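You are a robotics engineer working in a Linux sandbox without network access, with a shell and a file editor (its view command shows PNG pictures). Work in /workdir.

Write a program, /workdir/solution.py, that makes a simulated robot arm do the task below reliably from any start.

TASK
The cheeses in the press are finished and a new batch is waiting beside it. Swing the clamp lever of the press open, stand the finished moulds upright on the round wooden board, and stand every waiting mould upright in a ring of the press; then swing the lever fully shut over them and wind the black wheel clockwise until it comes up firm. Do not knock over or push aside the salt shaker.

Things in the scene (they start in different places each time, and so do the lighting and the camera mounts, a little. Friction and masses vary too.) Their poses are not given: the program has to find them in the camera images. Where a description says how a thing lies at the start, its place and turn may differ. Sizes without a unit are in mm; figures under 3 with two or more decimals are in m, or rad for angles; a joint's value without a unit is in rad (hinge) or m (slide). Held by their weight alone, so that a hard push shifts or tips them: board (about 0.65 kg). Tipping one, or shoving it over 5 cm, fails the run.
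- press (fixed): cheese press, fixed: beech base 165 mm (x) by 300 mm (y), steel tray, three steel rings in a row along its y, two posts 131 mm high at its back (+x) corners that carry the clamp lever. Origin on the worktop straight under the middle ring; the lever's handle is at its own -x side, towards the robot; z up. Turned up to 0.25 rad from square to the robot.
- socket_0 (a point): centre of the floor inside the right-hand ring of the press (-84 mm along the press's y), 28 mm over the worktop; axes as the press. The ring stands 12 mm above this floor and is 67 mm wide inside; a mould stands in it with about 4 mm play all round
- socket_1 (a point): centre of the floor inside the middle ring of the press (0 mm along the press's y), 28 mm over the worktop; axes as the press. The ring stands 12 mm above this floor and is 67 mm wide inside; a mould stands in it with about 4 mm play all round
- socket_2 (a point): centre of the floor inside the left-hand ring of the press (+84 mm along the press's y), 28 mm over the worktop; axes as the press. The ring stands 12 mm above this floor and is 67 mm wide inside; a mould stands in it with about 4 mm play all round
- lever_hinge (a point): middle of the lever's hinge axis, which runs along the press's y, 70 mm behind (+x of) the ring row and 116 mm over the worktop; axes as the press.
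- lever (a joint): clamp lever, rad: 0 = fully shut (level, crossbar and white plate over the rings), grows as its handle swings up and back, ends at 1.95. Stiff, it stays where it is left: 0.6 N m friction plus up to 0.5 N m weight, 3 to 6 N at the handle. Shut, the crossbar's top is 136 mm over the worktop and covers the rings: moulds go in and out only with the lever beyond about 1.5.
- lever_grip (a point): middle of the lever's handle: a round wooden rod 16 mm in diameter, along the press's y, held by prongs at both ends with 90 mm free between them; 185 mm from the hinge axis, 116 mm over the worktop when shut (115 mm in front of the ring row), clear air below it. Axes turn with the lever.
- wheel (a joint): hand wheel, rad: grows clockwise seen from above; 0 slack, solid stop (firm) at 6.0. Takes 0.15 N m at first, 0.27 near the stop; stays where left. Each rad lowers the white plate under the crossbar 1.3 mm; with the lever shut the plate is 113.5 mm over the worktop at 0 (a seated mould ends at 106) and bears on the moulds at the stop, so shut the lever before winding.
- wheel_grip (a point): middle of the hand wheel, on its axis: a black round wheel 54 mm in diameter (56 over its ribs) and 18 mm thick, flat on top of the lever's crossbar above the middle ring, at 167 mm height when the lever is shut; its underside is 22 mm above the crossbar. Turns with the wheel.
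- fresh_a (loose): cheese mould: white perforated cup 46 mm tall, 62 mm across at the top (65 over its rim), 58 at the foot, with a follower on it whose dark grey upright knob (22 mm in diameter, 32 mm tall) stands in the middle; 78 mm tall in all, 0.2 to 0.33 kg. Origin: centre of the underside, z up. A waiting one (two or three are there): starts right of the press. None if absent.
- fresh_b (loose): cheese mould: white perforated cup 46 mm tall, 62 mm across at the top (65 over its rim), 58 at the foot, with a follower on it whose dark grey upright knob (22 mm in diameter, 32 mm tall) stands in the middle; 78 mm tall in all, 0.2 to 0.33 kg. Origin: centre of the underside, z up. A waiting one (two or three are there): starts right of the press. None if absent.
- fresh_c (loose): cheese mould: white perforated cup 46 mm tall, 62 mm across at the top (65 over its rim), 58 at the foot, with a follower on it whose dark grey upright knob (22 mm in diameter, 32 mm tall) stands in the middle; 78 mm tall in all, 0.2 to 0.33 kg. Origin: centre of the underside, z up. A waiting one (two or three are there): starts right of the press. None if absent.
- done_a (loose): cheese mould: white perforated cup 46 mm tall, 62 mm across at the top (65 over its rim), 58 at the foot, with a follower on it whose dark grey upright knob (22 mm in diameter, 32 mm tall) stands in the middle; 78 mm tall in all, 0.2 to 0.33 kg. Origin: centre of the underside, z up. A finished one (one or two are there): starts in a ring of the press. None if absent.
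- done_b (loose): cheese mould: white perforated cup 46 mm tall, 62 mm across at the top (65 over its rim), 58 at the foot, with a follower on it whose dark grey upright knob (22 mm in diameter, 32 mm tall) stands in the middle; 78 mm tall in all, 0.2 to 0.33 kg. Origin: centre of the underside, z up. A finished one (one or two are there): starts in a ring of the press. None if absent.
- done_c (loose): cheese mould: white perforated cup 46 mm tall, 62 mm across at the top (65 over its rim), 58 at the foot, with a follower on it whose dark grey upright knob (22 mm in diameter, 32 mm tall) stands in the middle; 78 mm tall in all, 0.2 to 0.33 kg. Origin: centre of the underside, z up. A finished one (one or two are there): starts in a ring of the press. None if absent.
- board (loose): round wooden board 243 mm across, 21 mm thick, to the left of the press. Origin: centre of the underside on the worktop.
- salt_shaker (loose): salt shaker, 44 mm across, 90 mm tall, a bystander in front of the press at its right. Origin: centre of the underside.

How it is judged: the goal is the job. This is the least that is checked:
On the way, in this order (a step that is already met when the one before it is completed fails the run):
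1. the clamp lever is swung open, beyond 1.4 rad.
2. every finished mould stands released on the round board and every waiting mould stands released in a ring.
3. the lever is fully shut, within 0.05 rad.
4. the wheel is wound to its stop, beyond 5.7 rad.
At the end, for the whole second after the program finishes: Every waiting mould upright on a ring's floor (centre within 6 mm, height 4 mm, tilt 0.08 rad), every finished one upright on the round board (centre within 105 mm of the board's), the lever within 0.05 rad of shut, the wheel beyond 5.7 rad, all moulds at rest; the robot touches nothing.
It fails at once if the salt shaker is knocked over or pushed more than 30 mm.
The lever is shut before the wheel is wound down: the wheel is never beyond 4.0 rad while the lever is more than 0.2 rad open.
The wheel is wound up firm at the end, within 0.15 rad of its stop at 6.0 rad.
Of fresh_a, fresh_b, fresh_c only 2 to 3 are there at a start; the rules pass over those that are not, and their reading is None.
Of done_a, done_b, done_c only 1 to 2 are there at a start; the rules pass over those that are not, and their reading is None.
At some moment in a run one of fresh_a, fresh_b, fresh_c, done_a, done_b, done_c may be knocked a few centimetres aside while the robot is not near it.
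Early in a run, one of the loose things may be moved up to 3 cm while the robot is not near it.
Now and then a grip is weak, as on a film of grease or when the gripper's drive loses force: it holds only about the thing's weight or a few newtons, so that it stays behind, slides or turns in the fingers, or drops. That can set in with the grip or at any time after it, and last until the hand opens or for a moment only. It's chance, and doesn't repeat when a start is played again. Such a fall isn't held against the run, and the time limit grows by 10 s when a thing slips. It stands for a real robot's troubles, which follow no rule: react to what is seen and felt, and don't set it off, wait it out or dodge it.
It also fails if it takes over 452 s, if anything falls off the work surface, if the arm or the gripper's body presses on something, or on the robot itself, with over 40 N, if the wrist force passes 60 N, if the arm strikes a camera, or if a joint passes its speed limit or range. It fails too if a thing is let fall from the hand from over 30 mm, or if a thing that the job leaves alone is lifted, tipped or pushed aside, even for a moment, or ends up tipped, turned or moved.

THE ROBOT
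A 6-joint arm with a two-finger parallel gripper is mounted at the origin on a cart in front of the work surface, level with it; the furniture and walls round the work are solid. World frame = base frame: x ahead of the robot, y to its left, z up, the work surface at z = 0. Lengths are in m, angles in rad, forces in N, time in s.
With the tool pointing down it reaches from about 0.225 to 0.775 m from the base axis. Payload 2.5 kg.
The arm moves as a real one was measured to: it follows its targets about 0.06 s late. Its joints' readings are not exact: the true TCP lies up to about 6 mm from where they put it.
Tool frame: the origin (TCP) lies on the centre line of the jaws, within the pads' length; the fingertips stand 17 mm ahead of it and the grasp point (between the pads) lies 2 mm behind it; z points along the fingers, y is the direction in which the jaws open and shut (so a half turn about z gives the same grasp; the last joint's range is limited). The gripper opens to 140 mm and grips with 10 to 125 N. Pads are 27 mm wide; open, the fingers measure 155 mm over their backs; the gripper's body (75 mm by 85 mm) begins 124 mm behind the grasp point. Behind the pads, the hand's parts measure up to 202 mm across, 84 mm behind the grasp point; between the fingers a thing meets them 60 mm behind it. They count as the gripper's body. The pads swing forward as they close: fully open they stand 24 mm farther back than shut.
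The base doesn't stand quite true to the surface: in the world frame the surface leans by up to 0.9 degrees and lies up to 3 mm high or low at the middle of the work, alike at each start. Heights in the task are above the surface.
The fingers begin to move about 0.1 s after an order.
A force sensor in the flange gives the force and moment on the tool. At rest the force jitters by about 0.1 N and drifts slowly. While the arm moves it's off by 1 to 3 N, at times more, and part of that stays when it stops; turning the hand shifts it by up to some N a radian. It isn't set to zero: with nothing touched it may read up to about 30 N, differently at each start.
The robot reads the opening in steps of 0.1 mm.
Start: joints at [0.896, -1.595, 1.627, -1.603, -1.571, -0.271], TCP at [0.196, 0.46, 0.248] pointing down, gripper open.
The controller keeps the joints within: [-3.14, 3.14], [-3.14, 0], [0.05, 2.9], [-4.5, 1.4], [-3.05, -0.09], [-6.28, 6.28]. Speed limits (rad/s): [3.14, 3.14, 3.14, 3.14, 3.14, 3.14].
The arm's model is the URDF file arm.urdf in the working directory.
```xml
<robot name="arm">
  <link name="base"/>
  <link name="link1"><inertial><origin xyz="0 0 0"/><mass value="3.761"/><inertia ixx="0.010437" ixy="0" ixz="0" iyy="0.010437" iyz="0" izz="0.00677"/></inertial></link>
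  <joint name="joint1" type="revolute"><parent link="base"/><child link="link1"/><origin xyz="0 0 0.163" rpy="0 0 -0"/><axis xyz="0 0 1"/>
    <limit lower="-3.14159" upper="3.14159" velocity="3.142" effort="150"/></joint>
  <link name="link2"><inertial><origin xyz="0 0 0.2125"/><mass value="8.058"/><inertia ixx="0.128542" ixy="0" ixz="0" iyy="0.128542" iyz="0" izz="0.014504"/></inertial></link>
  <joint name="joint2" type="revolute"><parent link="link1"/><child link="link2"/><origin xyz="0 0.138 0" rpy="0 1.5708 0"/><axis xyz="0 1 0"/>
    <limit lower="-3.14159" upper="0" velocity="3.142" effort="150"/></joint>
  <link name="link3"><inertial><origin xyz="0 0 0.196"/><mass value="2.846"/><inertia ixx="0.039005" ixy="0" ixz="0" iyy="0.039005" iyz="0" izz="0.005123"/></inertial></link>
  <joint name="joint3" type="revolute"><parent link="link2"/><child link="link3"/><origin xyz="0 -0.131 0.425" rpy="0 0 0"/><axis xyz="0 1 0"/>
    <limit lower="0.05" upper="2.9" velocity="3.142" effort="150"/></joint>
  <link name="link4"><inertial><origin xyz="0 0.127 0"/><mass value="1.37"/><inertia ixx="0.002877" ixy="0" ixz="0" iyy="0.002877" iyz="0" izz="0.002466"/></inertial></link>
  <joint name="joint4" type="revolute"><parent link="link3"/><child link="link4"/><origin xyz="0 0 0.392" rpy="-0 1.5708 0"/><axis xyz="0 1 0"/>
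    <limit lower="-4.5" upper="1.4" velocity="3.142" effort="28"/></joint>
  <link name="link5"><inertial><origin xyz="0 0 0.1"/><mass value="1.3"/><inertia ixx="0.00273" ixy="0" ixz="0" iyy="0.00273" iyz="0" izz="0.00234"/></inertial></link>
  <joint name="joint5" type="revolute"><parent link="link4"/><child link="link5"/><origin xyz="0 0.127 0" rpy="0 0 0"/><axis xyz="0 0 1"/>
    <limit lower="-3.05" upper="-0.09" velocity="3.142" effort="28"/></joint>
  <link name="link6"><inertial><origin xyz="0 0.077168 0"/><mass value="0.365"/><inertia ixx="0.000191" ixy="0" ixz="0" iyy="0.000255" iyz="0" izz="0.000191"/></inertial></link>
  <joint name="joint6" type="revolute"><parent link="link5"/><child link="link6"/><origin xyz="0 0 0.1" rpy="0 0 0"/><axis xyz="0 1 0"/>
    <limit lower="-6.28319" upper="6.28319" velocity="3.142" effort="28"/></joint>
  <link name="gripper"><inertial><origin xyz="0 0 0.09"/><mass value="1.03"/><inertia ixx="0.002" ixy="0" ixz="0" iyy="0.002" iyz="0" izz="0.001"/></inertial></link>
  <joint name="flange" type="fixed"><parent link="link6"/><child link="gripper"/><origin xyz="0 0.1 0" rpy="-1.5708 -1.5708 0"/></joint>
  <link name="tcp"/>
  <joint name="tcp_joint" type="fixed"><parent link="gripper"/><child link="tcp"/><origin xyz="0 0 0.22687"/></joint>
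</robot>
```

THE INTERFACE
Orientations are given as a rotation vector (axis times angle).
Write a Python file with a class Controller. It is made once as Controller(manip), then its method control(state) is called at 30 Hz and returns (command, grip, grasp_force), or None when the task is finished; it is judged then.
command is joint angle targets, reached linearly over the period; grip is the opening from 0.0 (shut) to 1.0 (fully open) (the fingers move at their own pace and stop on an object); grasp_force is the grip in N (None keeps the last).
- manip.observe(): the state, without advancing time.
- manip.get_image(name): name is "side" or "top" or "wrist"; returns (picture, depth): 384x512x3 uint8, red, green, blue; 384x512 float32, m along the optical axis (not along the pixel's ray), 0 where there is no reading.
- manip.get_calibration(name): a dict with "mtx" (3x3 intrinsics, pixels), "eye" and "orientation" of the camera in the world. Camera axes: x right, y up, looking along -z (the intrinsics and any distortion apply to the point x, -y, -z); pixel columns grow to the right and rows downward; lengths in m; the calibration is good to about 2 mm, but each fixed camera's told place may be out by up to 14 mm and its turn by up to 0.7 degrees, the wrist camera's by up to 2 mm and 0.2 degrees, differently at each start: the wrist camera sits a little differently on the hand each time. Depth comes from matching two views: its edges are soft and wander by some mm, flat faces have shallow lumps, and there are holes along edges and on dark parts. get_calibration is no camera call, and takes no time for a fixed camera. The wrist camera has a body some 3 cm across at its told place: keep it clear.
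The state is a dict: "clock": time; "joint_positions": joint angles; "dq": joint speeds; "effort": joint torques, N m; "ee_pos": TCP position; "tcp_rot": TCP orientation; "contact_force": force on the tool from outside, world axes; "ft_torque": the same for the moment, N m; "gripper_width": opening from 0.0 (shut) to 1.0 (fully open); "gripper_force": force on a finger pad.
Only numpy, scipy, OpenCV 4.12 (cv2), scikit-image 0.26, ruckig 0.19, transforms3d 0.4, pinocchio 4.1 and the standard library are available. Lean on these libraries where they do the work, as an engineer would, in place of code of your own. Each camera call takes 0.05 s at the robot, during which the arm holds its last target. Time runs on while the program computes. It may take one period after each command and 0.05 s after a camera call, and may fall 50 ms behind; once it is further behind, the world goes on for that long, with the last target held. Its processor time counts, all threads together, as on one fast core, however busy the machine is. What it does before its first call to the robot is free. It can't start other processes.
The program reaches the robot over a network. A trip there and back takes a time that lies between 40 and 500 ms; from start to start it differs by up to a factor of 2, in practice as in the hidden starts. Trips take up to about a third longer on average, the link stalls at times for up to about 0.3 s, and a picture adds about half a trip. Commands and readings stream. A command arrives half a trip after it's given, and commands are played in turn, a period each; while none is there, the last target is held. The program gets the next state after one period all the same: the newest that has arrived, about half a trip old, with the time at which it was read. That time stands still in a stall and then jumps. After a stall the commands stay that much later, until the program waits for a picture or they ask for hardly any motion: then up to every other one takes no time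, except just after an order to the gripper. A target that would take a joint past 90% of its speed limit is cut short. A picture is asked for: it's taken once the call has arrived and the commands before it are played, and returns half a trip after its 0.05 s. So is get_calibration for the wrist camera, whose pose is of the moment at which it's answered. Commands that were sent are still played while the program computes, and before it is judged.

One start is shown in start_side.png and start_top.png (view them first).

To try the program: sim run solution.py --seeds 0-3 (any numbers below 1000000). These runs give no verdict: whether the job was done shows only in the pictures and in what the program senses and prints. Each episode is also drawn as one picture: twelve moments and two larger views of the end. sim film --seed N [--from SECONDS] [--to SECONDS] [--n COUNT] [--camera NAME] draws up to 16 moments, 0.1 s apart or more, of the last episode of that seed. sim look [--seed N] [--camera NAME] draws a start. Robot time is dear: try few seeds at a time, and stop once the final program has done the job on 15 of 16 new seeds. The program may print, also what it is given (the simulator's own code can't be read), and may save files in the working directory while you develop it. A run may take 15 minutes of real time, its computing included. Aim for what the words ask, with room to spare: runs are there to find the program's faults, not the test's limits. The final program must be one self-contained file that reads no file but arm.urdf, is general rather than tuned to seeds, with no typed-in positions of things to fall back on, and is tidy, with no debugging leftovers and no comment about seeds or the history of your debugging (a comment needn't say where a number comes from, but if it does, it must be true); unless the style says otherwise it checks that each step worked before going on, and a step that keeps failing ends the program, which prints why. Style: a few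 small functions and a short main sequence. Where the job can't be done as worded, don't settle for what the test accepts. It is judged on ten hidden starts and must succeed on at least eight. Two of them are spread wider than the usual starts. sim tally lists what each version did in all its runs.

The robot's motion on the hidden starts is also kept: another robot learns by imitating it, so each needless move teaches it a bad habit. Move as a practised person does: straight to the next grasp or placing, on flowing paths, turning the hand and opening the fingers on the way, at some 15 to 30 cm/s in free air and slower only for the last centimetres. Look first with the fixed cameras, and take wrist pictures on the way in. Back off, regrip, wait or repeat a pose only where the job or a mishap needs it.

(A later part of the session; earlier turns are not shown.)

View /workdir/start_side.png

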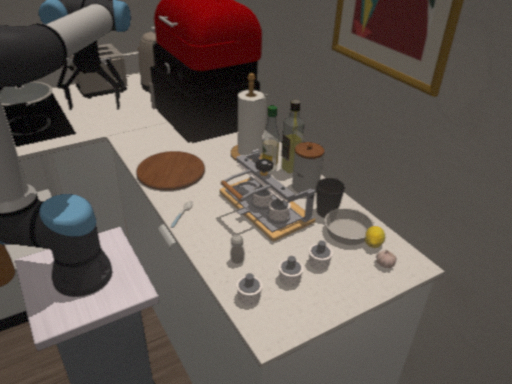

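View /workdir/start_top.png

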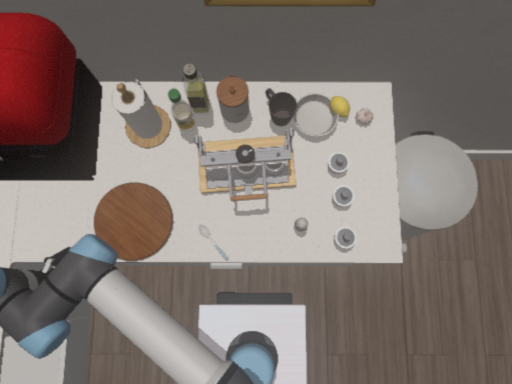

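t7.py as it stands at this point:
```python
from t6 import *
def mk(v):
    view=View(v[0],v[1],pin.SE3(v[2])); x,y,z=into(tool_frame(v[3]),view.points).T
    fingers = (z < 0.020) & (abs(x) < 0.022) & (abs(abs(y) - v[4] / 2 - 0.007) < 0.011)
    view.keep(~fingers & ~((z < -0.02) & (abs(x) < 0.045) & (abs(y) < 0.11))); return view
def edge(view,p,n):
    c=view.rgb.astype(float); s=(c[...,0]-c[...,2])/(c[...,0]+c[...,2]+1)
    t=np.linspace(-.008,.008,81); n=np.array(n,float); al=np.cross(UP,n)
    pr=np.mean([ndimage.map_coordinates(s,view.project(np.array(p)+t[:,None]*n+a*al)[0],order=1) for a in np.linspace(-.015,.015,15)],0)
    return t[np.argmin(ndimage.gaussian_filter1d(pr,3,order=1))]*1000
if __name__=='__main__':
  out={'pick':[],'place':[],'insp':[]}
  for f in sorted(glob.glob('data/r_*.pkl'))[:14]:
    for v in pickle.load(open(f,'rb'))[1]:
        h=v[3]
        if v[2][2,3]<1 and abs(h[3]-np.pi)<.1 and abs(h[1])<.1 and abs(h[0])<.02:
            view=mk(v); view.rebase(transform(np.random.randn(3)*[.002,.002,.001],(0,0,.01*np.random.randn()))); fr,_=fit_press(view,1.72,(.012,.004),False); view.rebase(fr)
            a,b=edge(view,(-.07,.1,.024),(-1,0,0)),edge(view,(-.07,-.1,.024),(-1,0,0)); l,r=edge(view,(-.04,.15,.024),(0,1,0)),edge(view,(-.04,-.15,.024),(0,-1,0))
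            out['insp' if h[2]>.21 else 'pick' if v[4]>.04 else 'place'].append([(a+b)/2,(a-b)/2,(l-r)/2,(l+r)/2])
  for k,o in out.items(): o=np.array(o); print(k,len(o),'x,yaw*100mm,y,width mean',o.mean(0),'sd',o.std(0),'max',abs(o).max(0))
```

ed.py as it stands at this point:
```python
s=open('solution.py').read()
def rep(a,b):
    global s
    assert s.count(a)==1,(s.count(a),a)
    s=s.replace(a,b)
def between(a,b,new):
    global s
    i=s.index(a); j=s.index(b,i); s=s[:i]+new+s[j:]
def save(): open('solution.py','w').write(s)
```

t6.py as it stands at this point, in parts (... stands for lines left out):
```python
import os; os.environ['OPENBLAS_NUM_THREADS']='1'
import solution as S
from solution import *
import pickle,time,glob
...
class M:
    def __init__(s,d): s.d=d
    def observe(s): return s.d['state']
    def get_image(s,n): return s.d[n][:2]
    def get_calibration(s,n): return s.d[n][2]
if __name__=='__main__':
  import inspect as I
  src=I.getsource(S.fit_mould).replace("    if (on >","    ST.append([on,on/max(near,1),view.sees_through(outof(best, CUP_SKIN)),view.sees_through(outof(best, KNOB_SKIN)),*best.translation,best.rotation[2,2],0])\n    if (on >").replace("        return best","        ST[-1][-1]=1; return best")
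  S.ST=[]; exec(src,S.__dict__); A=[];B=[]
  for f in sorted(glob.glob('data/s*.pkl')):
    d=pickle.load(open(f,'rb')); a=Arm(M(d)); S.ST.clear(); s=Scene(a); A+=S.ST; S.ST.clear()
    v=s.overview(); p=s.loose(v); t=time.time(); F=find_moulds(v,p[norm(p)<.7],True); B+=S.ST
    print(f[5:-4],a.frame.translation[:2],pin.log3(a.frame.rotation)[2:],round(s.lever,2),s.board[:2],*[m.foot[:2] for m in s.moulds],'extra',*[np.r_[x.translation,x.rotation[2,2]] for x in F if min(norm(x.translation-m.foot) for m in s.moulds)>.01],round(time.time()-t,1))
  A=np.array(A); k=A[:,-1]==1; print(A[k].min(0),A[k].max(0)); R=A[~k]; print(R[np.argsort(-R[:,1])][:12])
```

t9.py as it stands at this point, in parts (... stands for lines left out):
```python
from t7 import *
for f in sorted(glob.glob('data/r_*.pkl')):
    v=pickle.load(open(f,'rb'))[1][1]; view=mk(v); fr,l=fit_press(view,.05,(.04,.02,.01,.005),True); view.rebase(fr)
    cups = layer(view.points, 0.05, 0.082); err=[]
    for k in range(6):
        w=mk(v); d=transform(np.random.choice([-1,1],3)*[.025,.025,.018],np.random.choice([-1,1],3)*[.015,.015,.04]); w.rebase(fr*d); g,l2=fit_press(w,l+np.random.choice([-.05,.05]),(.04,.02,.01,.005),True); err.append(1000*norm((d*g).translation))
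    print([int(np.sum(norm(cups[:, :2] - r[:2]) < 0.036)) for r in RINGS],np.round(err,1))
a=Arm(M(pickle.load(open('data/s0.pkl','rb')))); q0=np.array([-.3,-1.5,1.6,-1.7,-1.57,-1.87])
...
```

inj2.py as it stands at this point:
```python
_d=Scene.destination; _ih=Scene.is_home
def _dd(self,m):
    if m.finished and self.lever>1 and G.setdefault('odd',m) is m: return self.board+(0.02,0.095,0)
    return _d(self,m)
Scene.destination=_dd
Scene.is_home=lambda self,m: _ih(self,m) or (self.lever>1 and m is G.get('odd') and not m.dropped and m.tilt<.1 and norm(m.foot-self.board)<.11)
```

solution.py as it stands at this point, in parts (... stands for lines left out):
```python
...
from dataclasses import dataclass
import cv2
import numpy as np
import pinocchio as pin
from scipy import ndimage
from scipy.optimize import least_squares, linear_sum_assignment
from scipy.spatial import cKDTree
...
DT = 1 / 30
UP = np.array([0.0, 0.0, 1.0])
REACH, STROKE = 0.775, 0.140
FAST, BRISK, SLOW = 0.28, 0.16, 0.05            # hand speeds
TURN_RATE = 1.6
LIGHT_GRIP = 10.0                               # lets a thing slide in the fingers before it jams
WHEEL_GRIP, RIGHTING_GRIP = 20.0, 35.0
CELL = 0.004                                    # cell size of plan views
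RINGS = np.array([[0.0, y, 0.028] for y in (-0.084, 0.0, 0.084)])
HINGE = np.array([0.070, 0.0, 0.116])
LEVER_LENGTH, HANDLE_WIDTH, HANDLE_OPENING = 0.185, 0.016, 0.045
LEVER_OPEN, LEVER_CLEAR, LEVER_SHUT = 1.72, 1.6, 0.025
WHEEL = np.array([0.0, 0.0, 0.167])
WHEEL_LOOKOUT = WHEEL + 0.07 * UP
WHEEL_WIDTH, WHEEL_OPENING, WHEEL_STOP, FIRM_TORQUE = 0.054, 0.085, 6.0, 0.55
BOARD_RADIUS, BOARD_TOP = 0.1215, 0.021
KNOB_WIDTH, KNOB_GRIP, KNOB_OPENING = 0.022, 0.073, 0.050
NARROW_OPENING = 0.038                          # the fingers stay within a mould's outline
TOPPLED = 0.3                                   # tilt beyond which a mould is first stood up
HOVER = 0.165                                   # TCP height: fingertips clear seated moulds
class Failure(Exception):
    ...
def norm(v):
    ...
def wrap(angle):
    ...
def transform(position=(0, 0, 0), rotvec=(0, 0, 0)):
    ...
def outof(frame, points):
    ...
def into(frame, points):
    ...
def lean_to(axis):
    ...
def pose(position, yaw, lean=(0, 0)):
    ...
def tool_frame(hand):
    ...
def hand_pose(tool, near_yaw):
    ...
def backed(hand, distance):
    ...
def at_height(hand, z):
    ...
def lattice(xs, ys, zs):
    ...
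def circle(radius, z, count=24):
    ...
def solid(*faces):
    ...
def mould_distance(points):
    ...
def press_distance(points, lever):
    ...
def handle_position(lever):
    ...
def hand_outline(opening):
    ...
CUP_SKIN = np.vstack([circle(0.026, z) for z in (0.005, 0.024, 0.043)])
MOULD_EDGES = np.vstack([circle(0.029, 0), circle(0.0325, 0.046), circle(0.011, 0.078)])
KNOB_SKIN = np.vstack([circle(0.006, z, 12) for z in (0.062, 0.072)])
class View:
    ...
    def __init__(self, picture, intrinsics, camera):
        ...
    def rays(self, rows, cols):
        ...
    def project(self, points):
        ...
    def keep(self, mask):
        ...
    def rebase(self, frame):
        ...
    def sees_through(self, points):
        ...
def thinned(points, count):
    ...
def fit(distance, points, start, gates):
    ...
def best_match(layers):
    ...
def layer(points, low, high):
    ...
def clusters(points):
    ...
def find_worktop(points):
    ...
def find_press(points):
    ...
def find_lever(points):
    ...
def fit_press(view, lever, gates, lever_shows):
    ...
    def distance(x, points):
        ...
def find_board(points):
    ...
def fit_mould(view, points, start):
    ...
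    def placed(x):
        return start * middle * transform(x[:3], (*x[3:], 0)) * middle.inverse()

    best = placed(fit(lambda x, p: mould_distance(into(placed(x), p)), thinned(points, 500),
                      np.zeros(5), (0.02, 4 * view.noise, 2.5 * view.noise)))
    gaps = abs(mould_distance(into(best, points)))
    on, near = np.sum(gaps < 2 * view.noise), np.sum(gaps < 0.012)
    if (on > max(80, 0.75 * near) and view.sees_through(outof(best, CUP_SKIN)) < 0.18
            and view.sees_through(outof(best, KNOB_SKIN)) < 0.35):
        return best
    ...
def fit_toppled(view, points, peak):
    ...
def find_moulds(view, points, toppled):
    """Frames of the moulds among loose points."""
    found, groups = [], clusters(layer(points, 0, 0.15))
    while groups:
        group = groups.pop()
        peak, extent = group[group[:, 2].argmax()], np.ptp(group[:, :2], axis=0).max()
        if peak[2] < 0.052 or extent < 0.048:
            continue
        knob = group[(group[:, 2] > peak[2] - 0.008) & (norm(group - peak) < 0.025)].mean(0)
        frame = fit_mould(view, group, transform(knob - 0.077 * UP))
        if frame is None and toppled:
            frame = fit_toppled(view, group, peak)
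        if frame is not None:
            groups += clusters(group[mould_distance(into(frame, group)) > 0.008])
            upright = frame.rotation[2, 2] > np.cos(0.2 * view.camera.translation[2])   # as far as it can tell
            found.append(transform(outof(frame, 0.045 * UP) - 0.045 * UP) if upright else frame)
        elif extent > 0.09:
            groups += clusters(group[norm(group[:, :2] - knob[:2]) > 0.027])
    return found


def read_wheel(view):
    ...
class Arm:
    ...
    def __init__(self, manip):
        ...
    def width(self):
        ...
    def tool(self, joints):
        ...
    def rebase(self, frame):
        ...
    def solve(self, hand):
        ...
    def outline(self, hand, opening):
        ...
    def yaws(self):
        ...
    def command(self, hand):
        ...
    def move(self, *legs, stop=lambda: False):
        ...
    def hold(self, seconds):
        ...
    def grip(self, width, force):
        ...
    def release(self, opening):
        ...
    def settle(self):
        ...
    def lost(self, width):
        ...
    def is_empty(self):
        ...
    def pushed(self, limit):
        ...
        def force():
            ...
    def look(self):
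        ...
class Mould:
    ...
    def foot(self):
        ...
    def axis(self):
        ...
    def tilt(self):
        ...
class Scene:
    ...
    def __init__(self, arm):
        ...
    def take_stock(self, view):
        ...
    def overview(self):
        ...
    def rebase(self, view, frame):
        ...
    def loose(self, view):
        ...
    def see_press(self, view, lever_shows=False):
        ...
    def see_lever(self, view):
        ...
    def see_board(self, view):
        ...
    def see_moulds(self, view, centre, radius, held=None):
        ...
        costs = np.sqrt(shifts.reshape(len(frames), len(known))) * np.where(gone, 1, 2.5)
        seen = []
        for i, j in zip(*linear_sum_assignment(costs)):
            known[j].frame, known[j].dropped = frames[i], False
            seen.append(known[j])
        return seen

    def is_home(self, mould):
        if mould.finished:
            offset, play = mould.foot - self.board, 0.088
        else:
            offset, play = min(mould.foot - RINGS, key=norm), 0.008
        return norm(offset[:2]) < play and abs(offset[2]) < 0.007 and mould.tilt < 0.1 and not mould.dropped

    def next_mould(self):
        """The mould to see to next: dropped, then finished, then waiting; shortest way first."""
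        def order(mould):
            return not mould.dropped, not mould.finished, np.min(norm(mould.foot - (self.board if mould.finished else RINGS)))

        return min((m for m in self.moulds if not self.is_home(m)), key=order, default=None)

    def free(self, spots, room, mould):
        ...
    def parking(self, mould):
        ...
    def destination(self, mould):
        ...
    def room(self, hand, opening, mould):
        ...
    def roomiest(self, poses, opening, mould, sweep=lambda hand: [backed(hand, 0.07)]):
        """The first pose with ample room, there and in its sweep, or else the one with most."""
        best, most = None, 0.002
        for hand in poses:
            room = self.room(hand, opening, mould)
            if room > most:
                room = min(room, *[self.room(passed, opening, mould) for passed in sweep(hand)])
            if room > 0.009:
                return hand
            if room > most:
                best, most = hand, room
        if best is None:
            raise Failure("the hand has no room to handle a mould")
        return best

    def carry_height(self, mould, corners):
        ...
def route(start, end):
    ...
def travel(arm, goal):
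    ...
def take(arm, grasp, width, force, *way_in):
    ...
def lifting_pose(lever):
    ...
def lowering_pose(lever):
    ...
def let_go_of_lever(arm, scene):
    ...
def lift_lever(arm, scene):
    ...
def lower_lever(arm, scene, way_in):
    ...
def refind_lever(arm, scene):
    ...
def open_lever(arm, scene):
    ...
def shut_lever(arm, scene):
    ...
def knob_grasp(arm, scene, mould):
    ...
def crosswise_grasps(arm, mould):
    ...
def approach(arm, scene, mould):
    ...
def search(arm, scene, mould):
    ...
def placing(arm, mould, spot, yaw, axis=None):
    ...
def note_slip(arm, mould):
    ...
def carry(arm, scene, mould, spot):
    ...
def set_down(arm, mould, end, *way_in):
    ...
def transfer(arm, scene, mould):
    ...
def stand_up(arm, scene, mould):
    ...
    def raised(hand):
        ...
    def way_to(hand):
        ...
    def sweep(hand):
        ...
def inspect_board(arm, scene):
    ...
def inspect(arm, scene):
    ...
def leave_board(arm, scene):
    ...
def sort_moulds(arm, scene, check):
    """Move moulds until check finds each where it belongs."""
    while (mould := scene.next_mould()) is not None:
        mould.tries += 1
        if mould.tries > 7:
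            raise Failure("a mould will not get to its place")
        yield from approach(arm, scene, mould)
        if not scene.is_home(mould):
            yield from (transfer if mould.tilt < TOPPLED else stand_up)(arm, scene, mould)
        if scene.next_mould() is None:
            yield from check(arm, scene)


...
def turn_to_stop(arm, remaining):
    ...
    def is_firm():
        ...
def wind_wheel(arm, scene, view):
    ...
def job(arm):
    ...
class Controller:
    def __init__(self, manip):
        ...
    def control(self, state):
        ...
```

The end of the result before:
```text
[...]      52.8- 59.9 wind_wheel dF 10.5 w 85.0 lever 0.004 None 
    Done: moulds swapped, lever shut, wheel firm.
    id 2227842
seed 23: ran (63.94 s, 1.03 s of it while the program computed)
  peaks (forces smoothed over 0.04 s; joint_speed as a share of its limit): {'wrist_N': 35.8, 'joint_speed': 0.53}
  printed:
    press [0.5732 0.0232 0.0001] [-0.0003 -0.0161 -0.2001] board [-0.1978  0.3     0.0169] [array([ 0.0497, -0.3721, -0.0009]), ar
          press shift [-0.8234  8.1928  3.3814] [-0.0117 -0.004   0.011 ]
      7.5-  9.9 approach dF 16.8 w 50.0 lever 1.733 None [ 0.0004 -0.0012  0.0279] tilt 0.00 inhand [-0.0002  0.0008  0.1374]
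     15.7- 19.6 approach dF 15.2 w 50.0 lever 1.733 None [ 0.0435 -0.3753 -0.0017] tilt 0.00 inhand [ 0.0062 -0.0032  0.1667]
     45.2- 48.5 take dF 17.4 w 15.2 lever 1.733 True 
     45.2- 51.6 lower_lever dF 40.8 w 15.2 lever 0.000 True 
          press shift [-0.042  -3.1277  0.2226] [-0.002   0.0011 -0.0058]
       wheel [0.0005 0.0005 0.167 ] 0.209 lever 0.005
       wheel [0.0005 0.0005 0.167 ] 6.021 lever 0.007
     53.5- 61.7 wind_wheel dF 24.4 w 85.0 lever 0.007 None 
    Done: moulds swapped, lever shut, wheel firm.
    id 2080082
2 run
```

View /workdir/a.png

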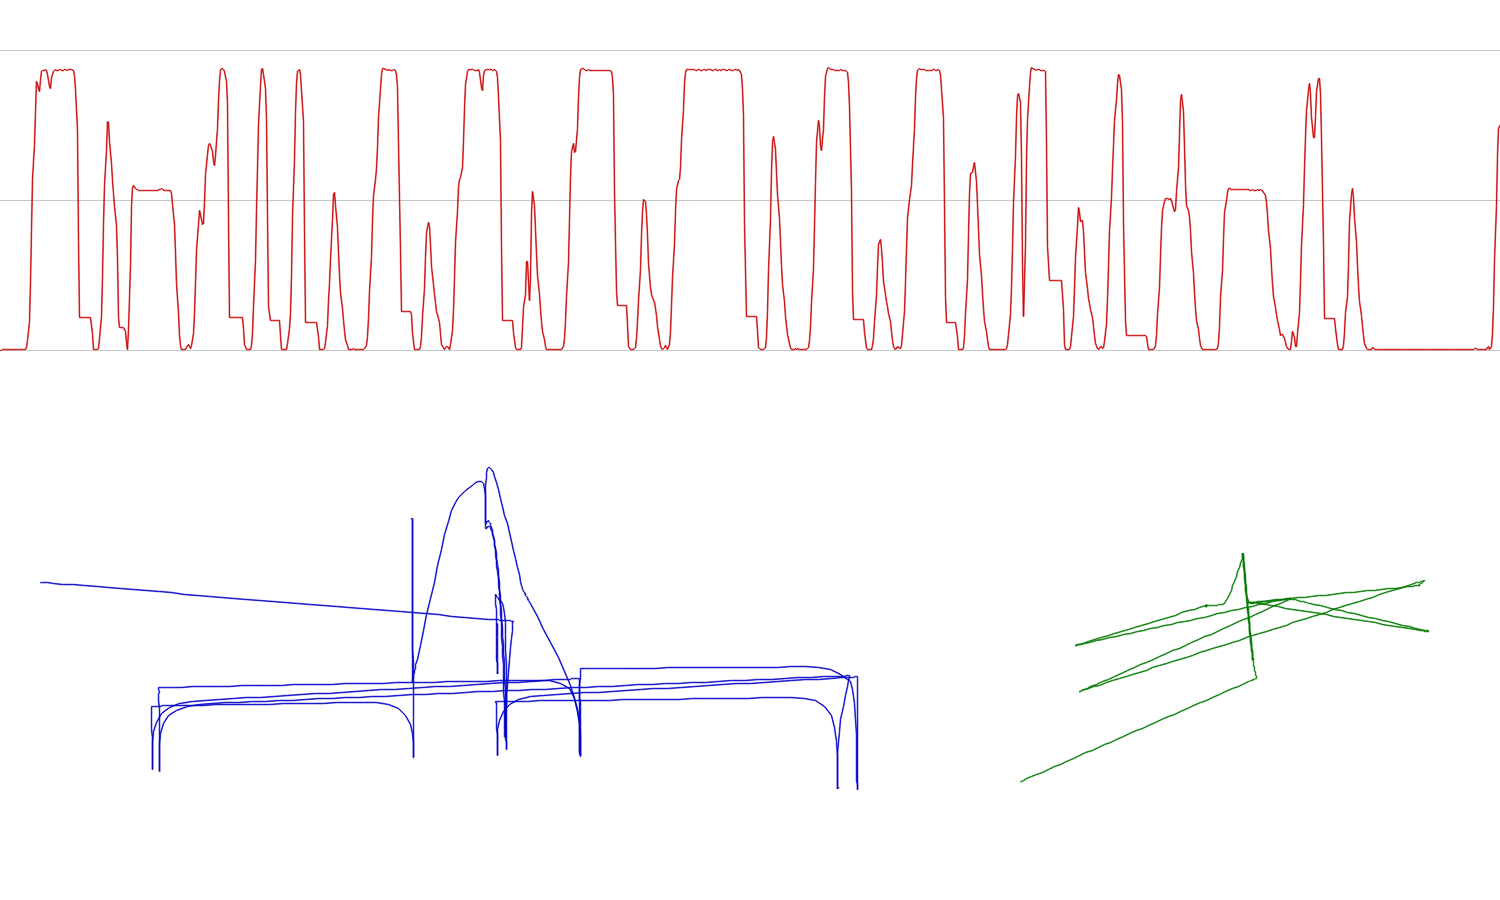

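```bash
cd /workdir; cat > t11.py <<'E'
from t7 import *
import inspect as I
src=I.getsource(S.fit_mould).replace("    if (on >","    ST.append([on,on/max(near,1),view.sees_through(outof(best, CUP_SKIN)),view.sees_through(outof(best, KNOB_SKIN)),*best.translation,best.rotation[2,2],*start.translation,0])\n    if (on >").replace("        return best","        ST[-1][-1]=1; return best")
S.ST=[]; exec(src,S.__dict__)
s=Scene.__new__(Scene); s.lever=1.73; A=[];n=0
for f in sorted(glob.glob('data/r_*.pkl')):
  for i,v in enumerate(pickle.load(open(f,'rb'))[1]):
    if v[2][2,3]<1 and abs(v[3][2]-.165)<.002 and v[4]>.04:
        view=mk(v)
        if abs(v[3][1])<.1: view.rebase(fit_press(view,1.72,(.012,.004),False)[0])
        p=s.loose(view); p=p[norm(p[:,:2]-v[3][:2])<.13]; S.ST.clear(); F=find_moulds(view,p,True); n+=1
        A+=[x for x in S.ST if x[-1] and norm(np.array(x[4:6])-v[3][:2])<.03]
        if not any(norm(x.translation[:2]-v[3][:2])<.075 and x.rotation[2,2]>.99 for x in F): print(f,i,v[3],[(len(c),c.mean(0),c[c[:,2].argmax()]) for c in clusters(layer(p,0,.15))]); print(np.array(S.ST)[:9])
print(n,np.min(A,0)[:4],np.max(A,0)[:4])
E
python t11.py
```

```text
data/r_2227842.pkl 2 [-0.     0.084  0.165  3.142  0.     0.   ] [(4224, array([-0.003,  0.085,  0.08 ]), array([-0.012,  0.114,  0.142]))]
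[[2090.       0.628    0.819    0.833   -0.01     0.103    0.075    0.99    -0.012    0.114    0.064    0.   ]
 [3018.       0.851    1.       1.       0.001    0.083    0.076    1.       0.003    0.065    0.089    0.   ]
 [1552.       0.435    0.806    1.      -0.028    0.08     0.098    0.079   -0.032    0.077    0.11     0.   ]
 [1564.       0.438    0.819    1.      -0.028    0.086    0.099    0.071   -0.033    0.085    0.11     0.   ]
 [1524.       0.391    0.736    1.       0.018    0.062    0.089    0.347   -0.003    0.055    0.11     0.   ]
 [1528.       0.384    0.833    1.       0.03     0.077    0.09     0.359    0.027    0.085    0.11     0.   ]
 [1516.       0.398    0.736    1.       0.017    0.107    0.089    0.354   -0.003    0.115    0.11     0.   ]]
65 [3415.       0.993    0.       0.   ] [4247.    1.    0.    0.]
```

```bash
cd /workdir; python - <<'E'
from ed import *
rep("        peak, extent = group[group[:, 2].argmax()], np.ptp(group[:, :2], axis=0).max()\n","        peak = group[np.argsort(group[:, 2])[int(0.98 * len(group))]]       # stray readings lie higher\n        extent = np.ptp(group[:, :2], axis=0).max()\n")
save()
E
python t11.py; python t6.py > t6.txt; sed 's/extra.*//' t6.txt | head -32 | awk -F'[' '{printf "%d ",NF-4}'; echo; sed -n 33,36p t6.txt; md5sum solution.py; sim run solution.py --seeds 1000-1007 | tee f1.txt | cut -c1-150
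```

```text
65 [3415.       0.993    0.       0.   ] [4247.    1.    0.    0.]
5 5 3 3 4 4 5 5 5 4 4 4 4 4 3 4 4 5 3 4 5 4 4 5 3 5 3 3 4 3 4 4 
[90.     0.756  0.     0.    -0.257 -0.483 -0.004  0.95   1.   ] [325.      1.      0.167   0.167   0.191   0.      0.073   1.      1.   ]
[[121.      0.96    0.028   1.      0.02   -0.078   0.049   0.568   0.   ]
 [285.      0.956   0.111   1.      0.129  -0.378   0.003   0.987   0.   ]
 [261.      0.953   0.181   1.      0.252  -0.215   0.005   0.989   0.   ]
0cb65042c5cfd40cae3e5c9707155744  solution.py
seed 1000: ran (70.36 s, 1.2 s of it while the program computed)
  peaks (forces smoothed over 0.04 s; joint_speed as a share of its limit): {'wrist_N': 31.14, 'joint_speed': 0.53}
  printed:
    Done: moulds swapped, lever shut, wheel firm.
seed 1001: ran (52.86 s, 0.88 s of it while the program computed)
  peaks (forces smoothed over 0.04 s; joint_speed as a share of its limit): {'wrist_N': 19.0, 'joint_speed': 0.56}
  printed:
    Done: moulds swapped, lever shut, wheel firm.
seed 1002: ran (67.73 s, 1.08 s of it while the program computed)
  peaks (forces smoothed over 0.04 s; joint_speed as a share of its limit): {'wrist_N': 36.15, 'joint_speed': 0.55}
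  printed:
    A mould slipped from the fingers.
    A mould slipped from the fingers.
    Done: moulds swapped, lever shut, wheel firm.
seed 1003: ran (63.36 s, 0.94 s of it while the program computed)
  peaks (forces smoothed over 0.04 s; joint_speed as a share of its limit): {'wrist_N': 38.37, 'joint_speed': 0.53}
  printed:
    Done: moulds swapped, lever shut, wheel firm.
seed 1004: ran (73.27 s, 1.19 s of it while the program computed)
  peaks (forces smoothed over 0.04 s; joint_speed as a share of its limit): {'wrist_N': 15.47, 'joint_speed': 0.53}
  printed:
    A mould slipped from the fingers.
    A mould slipped from the fingers.
    Done: moulds swapped, lever shut, wheel firm.
seed 1005: ran (62.58 s, 0.98 s of it while the program computed)
  peaks (forces smoothed over 0.04 s; joint_speed as a share of its limit): {'wrist_N': 32.95, 'joint_speed': 0.53}
  printed:
    Done: moulds swapped, lever shut, wheel firm.
seed 1006: ran (52.5 s, 0.86 s of it while the program computed)
  peaks (forces smoothed over 0.04 s; joint_speed as a share of its limit): {'wrist_N': 34.04, 'joint_speed': 0.53}
  printed:
    Done: moulds swapped, lever shut, wheel firm.
seed 1007: ran (76.13 s, 1.25 s of it while the program computed)
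  peaks (forces smoothed over 0.04 s; joint_speed as a share of its limit): {'wrist_N': 35.36, 'joint_speed': 0.53}
  printed:
    A mould slipped from the fingers.
    Done: moulds swapped, lever shut, wheel firm.
seed 1000 drawn, picture: /workdir/pics/film_76_1000.png
seed 1001 drawn, picture: /workdir/pics/film_76_1001.png
seed 1002 drawn, picture: /workdir/pics/film_76_1002.png
seed 1003 drawn, picture: /workdir/pics/film_76_1003.png
seed 1004 drawn, picture: /workdir/pics/film_76_1004.png
seed 1005 drawn, picture: /workdir/pics/film_76_1005.png
seed 1006 drawn, picture: /workdir/pics/film_76_1006.png
seed 1007 drawn, picture: /workdir/pics/film_76_1007.png
8 run
```

```bash
cd /workdir; sim run solution.py --seeds 1008-1015 | tee f2.txt | grep -v -E "drawn|printed" | cut -c1-150; python - <<'E'
import cv2,glob,numpy as np
for o,r in (('a.png',range(1000,1008)),('b.png',range(1008,1016))):
    T=[]
    for s in r:
        im=cv2.imread(sorted(glob.glob(f'pics/film_*_{s}.png'))[-1])
        t=np.hstack([im[700:1060,100:480],cv2.resize(im[790:1010,690:1090],(655,360),interpolation=cv2.INTER_CUBIC)]); cv2.putText(t,str(s),(5,25),0,.8,(0,0,255),2); T.append(t)
    cv2.imwrite(o,np.vstack([np.hstack(T[i:i+2]) for i in range(0,8,2)]))
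E
```

View /workdir/a.png

View /workdir/b.png

```text
seed 1008: ran (79.68 s, 1.64 s of it while the program computed)
  peaks (forces smoothed over 0.04 s; joint_speed as a share of its limit): {'wrist_N': 14.92, 'joint_speed': 0.52}
    Stopped: a mould will not get to its place.
seed 1009: ran (74.73 s, 1.06 s of it while the program computed)
  peaks (forces smoothed over 0.04 s; joint_speed as a share of its limit): {'wrist_N': 39.76, 'joint_speed': 0.53}
    Done: moulds swapped, lever shut, wheel firm.
seed 1010: ran (54.79 s, 0.78 s of it while the program computed)
  peaks (forces smoothed over 0.04 s; joint_speed as a share of its limit): {'wrist_N': 31.54, 'joint_speed': 0.53}
    Done: moulds swapped, lever shut, wheel firm.
seed 1011: ran (57.22 s, 0.84 s of it while the program computed)
  peaks (forces smoothed over 0.04 s; joint_speed as a share of its limit): {'wrist_N': 37.94, 'joint_speed': 0.53}
    The wheel is only at 5.95 rad; gripping it again.
    Done: moulds swapped, lever shut, wheel firm.
seed 1012: ran (78.58 s, 1.32 s of it while the program computed)
  peaks (forces smoothed over 0.04 s; joint_speed as a share of its limit): {'wrist_N': 37.89, 'joint_speed': 0.53}
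    A mould slipped from the fingers.
    Done: moulds swapped, lever shut, wheel firm.
seed 1013: ran (62.33 s, 0.82 s of it while the program computed)
  peaks (forces smoothed over 0.04 s; joint_speed as a share of its limit): {'wrist_N': 34.37, 'joint_speed': 0.53}
    Done: moulds swapped, lever shut, wheel firm.
seed 1014: ran (48.72 s, 0.9 s of it while the program computed)
  peaks (forces smoothed over 0.04 s; joint_speed as a share of its limit): {'wrist_N': 39.09, 'joint_speed': 0.53}
    Done: moulds swapped, lever shut, wheel firm.
seed 1015: ran (51.93 s, 1.02 s of it while the program computed)
  peaks (forces smoothed over 0.04 s; joint_speed as a share of its limit): {'wrist_N': 35.94, 'joint_speed': 0.53}
    Done: moulds swapped, lever shut, wheel firm.
8 run
```

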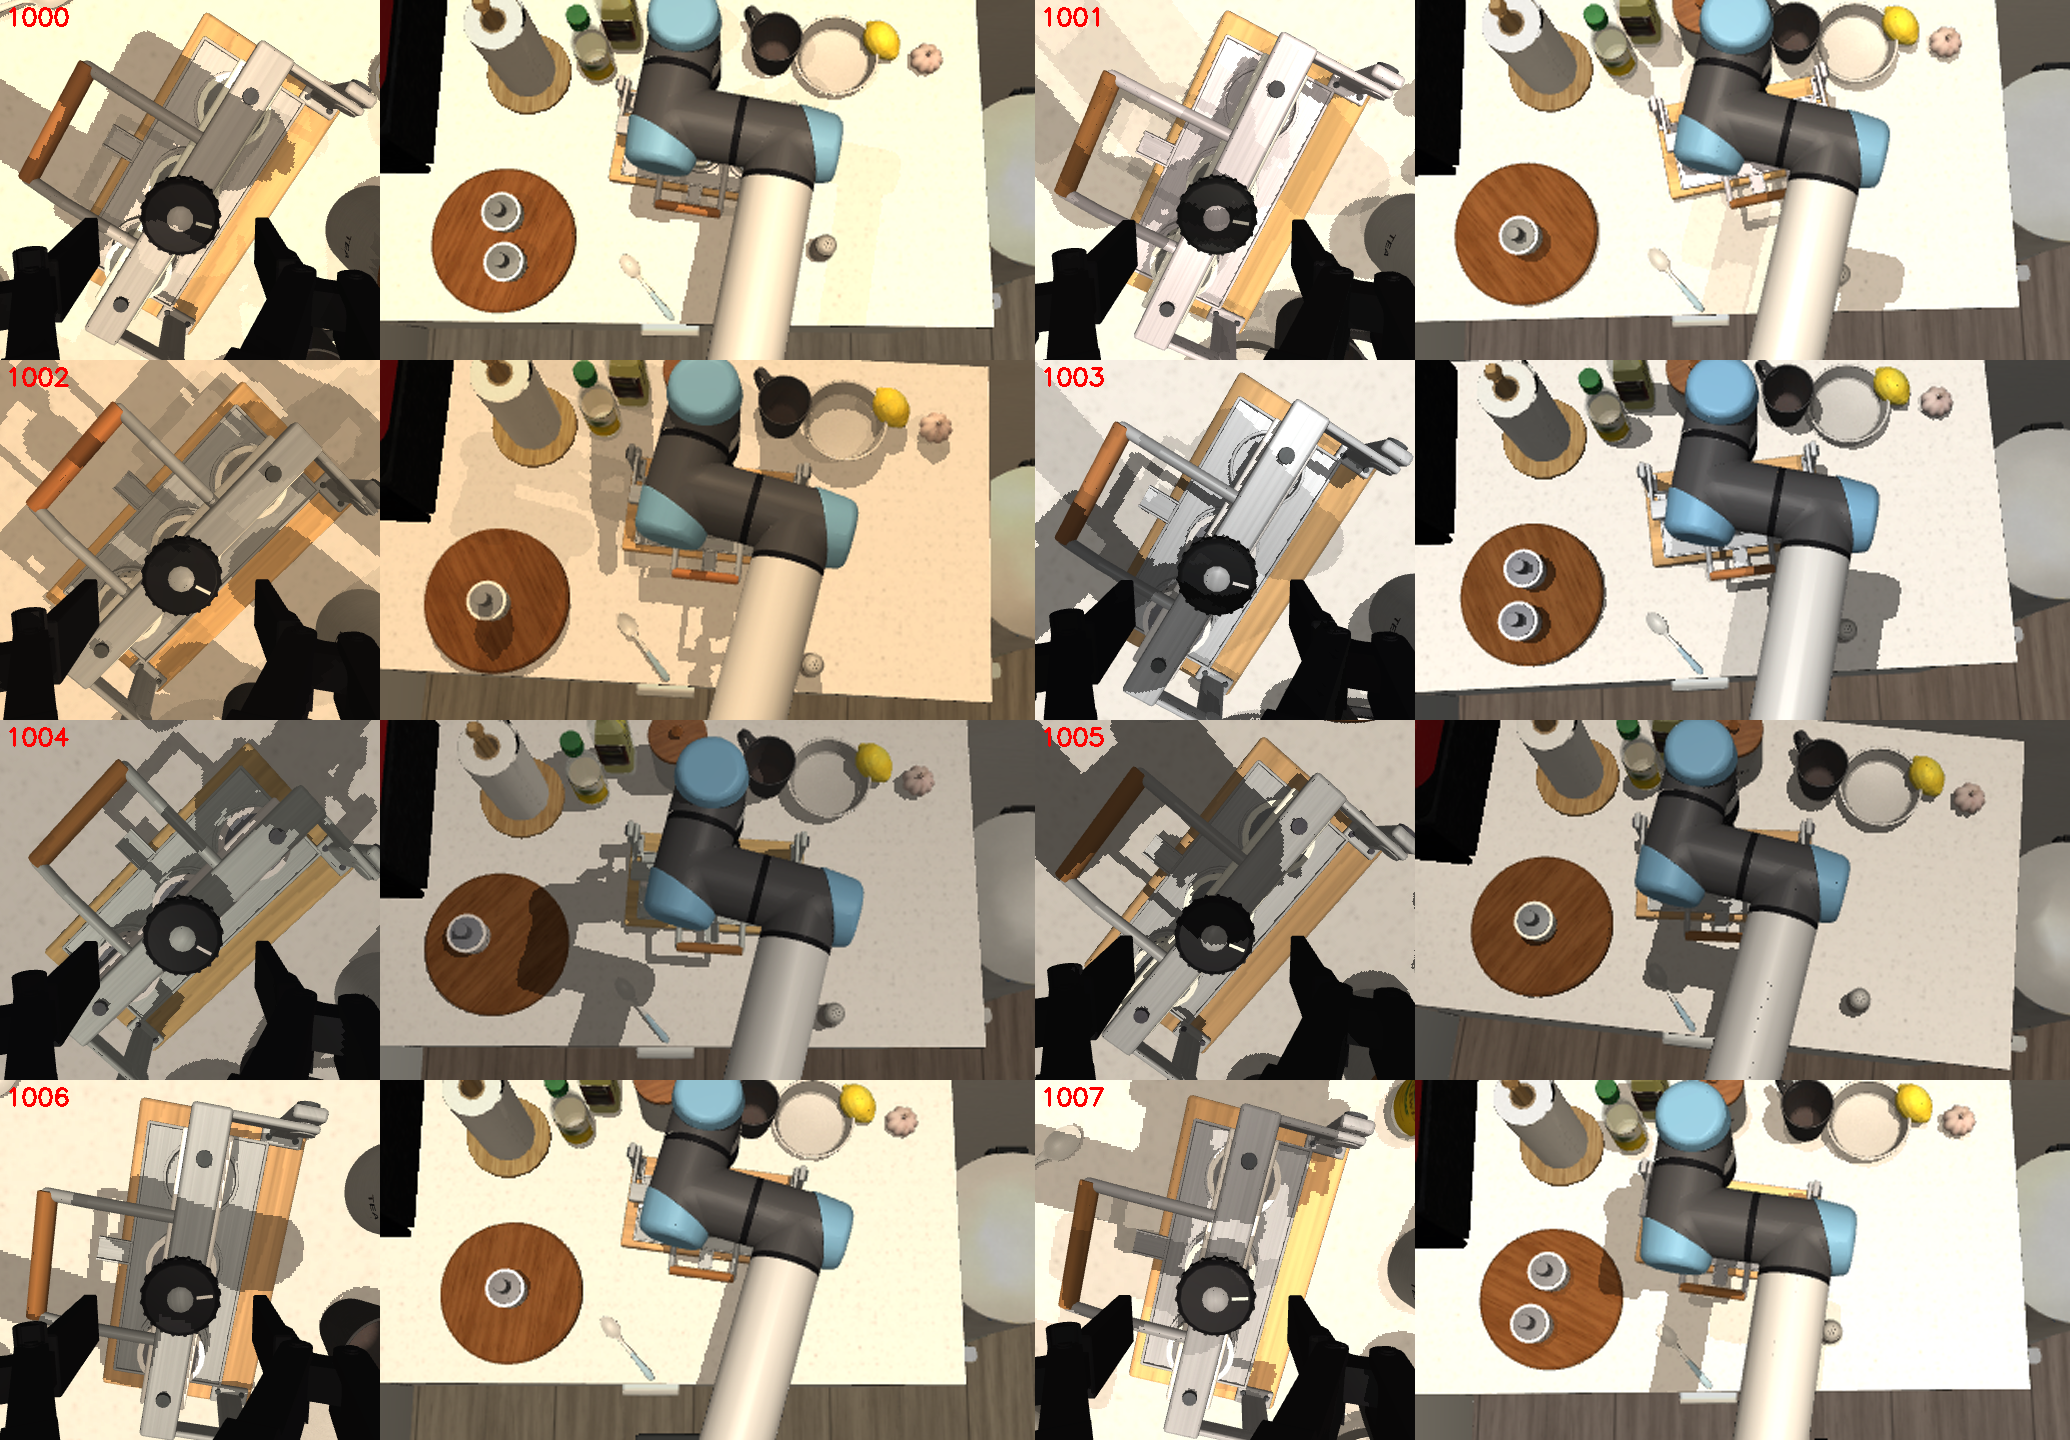

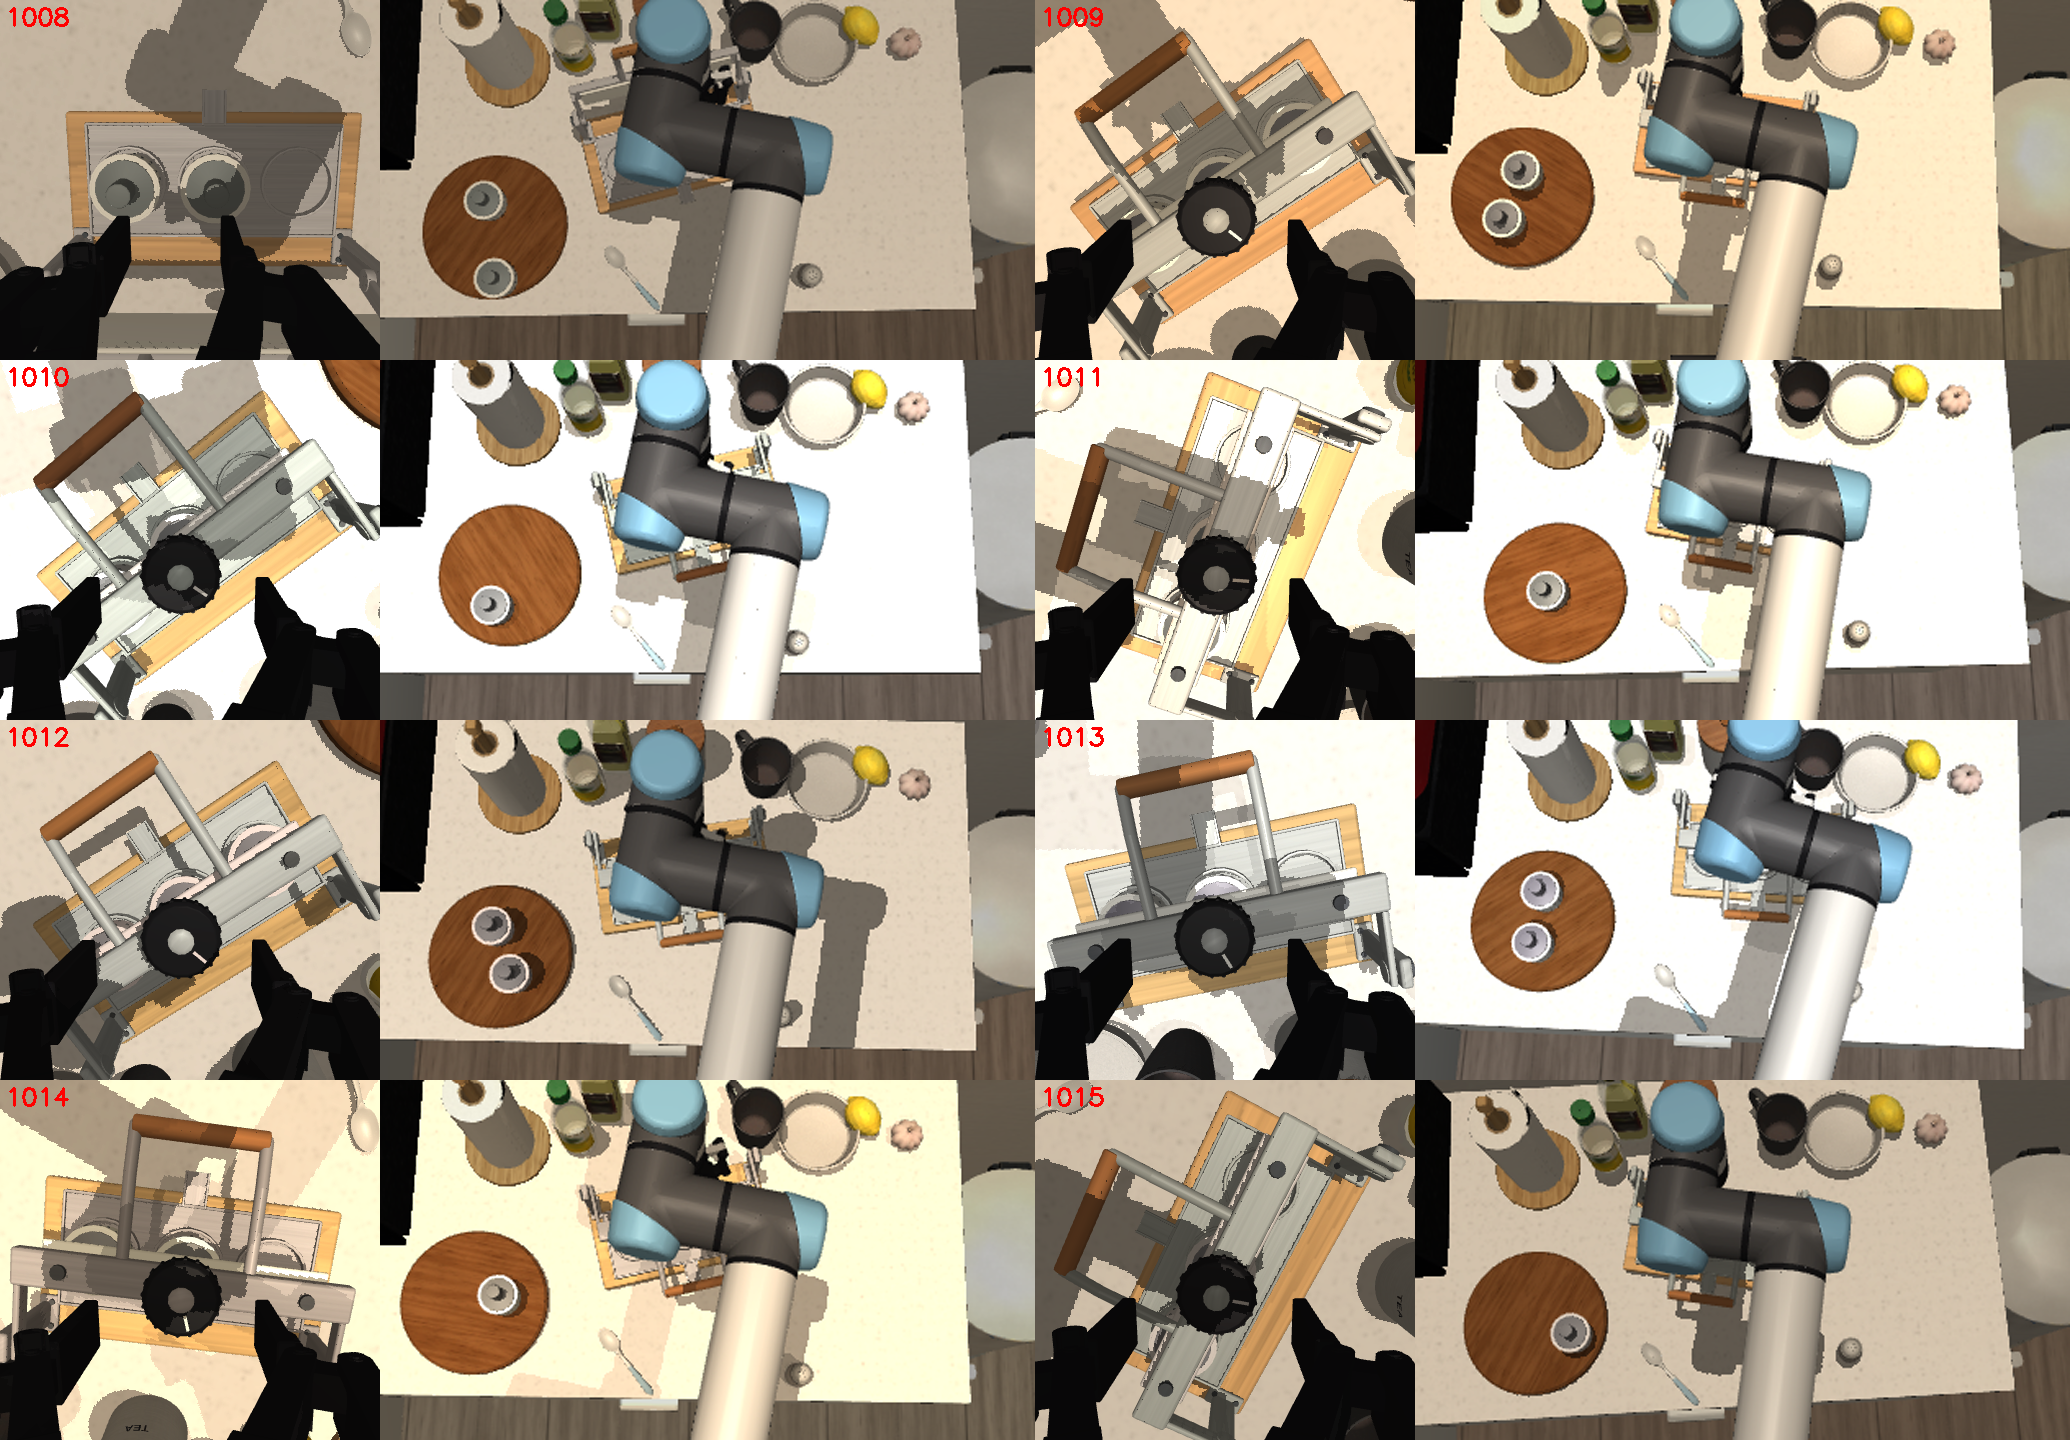

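```bash
cd /workdir; python - <<'E'
from ed import *
between("    def is_home","    def next_mould",'''    def is_home(self, mould, board_reach=0.088):
        """Whether the mould stands in a ring or, if finished, within board_reach of the board's middle."""
        if mould.finished:
            offset, aside, high = mould.foot - self.board, board_reach, 0.012
        else:
            offset, aside, high = min(mould.foot - RINGS, key=norm), 0.008, 0.004
        return norm(offset[:2]) < aside and abs(offset[2]) < high and mould.tilt < 0.1 and not mould.dropped

''')
rep("        if not scene.is_home(mould):\n","        if not scene.is_home(mould, board_reach=0.065):     # stricter, so that a borderline case is settled\n")
save()
E
sed -i 's/(0.02,0.095,0)/(-0.089,0,0)/; s/lambda self,m: _ih(self,m) or (self.lever>1 and/lambda self,m,**k: _ih(self,m,**k) or (not G.get("insp") and/; s/m.finished and self.lever>1 and/m.finished and not G.get("insp") and/' inj2.py; cat >> inj2.py <<'E'
_in=inspect
def inspect(a,s):
    G['insp']=1; yield from _in(a,s); print('r',norm((G['odd'].foot-s.board)[:2]))
E
cat solution.py devtail.py inj2.py > dev.py; sim run dev.py --seeds 1008 | tail -22 | cut -c1-110; sim run solution.py --seeds 2000-2007 | tee f1.txt | grep -v -E "drawn|printed" | cut -c1-150
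```

```text
     33.9- 37.0 approach dF 6.3 w 50.0 lever 1.733 None [-0.3011 -0.3581 -0.0017] tilt 0.00 inhand [-0.0001  0
     37.0- 38.7 take dF 2.1 w 21.0 lever 1.733 True 
     38.7- 41.7 carry dF 5.4 w 21.0 lever 1.733 view [ 0.0003 -0.0846  0.1003] tilt 0.01 inhand [-0.0003 -0.00
     41.7- 43.1 set_down dF 1.5 w 21.0 lever 1.733 None [ 0.     -0.084   0.0292] tilt 0.01 inhand [-0.0003 -0
     43.1- 44.8 inspect dF 3.2 w 50.0 lever 1.733 None 
    r 0.10062361635954477
     44.8- 47.8 approach dF 2.0 w 50.0 lever 1.733 None [-0.1356  0.324   0.0235] tilt 0.00 inhand [-0.0095  0
     47.8- 49.5 take dF 3.8 w 21.2 lever 1.733 True 
     49.5- 51.5 carry dF 6.2 w 21.2 lever 1.733 view [0.0075 0.3092 0.1263] tilt 0.01 inhand [ 0.002  -0.0003 
     51.5- 53.2 set_down dF 2.8 w 21.2 lever 1.733 None [0.01   0.328  0.0223] tilt 0.01 inhand [ 0.002  -0.00
     53.2- 55.9 inspect dF 17.4 w 50.0 lever 1.733 None 
    r 0.05095936762500695
     55.9- 59.0 take dF 9.5 w 15.2 lever 1.733 True 
     55.9- 61.9 lower_lever dF 28.5 w 15.2 lever 0.000 True 
       wheel [ 0.     -0.0005  0.167 ] 0.244 lever 0.004
     63.8- 65.6 take dF 26.1 w 52.1 lever 0.004 True 
       wheel [-0.0005  0.0005  0.167 ] 6.039 lever 0.005
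     63.8- 71.7 wind_wheel dF 26.1 w 85.0 lever 0.005 None 
    Done: moulds swapped, lever shut, wheel firm.
    id 2358392
seed 1008 drawn, picture: /workdir/pics/film_85_1008.png
1 run
seed 2000: ran (83.41 s, 1.28 s of it while the program computed)
  peaks (forces smoothed over 0.04 s; joint_speed as a share of its limit): {'wrist_N': 38.54, 'joint_speed': 0.53}
    A mould slipped from the fingers.
    A mould slipped from the fingers.
    Done: moulds swapped, lever shut, wheel firm.
seed 2001: ran (70.96 s, 1.14 s of it while the program computed)
  peaks (forces smoothed over 0.04 s; joint_speed as a share of its limit): {'wrist_N': 29.09, 'joint_speed': 0.53}
    A mould slipped from the fingers.
    The wheel is only at 5.90 rad; gripping it again.
    Done: moulds swapped, lever shut, wheel firm.
seed 2002: ran (51.38 s, 0.92 s of it while the program computed)
  peaks (forces smoothed over 0.04 s; joint_speed as a share of its limit): {'wrist_N': 29.65, 'joint_speed': 0.53}
    Done: moulds swapped, lever shut, wheel firm.
seed 2003: ran (67.72 s, 1.15 s of it while the program computed)
  peaks (forces smoothed over 0.04 s; joint_speed as a share of its limit): {'wrist_N': 36.76, 'joint_speed': 0.56}
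    A mould slipped from the fingers.
    A mould slipped from the fingers.
    Done: moulds swapped, lever shut, wheel firm.
seed 2004: ran (73.14 s, 1.02 s of it while the program computed)
  peaks (forces smoothed over 0.04 s; joint_speed as a share of its limit): {'wrist_N': 29.85, 'joint_speed': 0.53}
    A mould slipped from the fingers.
    A mould slipped from the fingers.
    Done: moulds swapped, lever shut, wheel firm.
seed 2005: ran (57.95 s, 1.07 s of it while the program computed)
  peaks (forces smoothed over 0.04 s; joint_speed as a share of its limit): {'wrist_N': 29.34, 'joint_speed': 0.53}
    Done: moulds swapped, lever shut, wheel firm.
seed 2006: ran (61.04 s, 1.12 s of it while the program computed)
  peaks (forces smoothed over 0.04 s; joint_speed as a share of its limit): {'wrist_N': 37.81, 'joint_speed': 0.55}
    Done: moulds swapped, lever shut, wheel firm.
seed 2007: ran (55.08 s, 0.99 s of it while the program computed)
  peaks (forces smoothed over 0.04 s; joint_speed as a share of its limit): {'wrist_N': 32.09, 'joint_speed': 0.53}
    Done: moulds swapped, lever shut, wheel firm.
8 run
```

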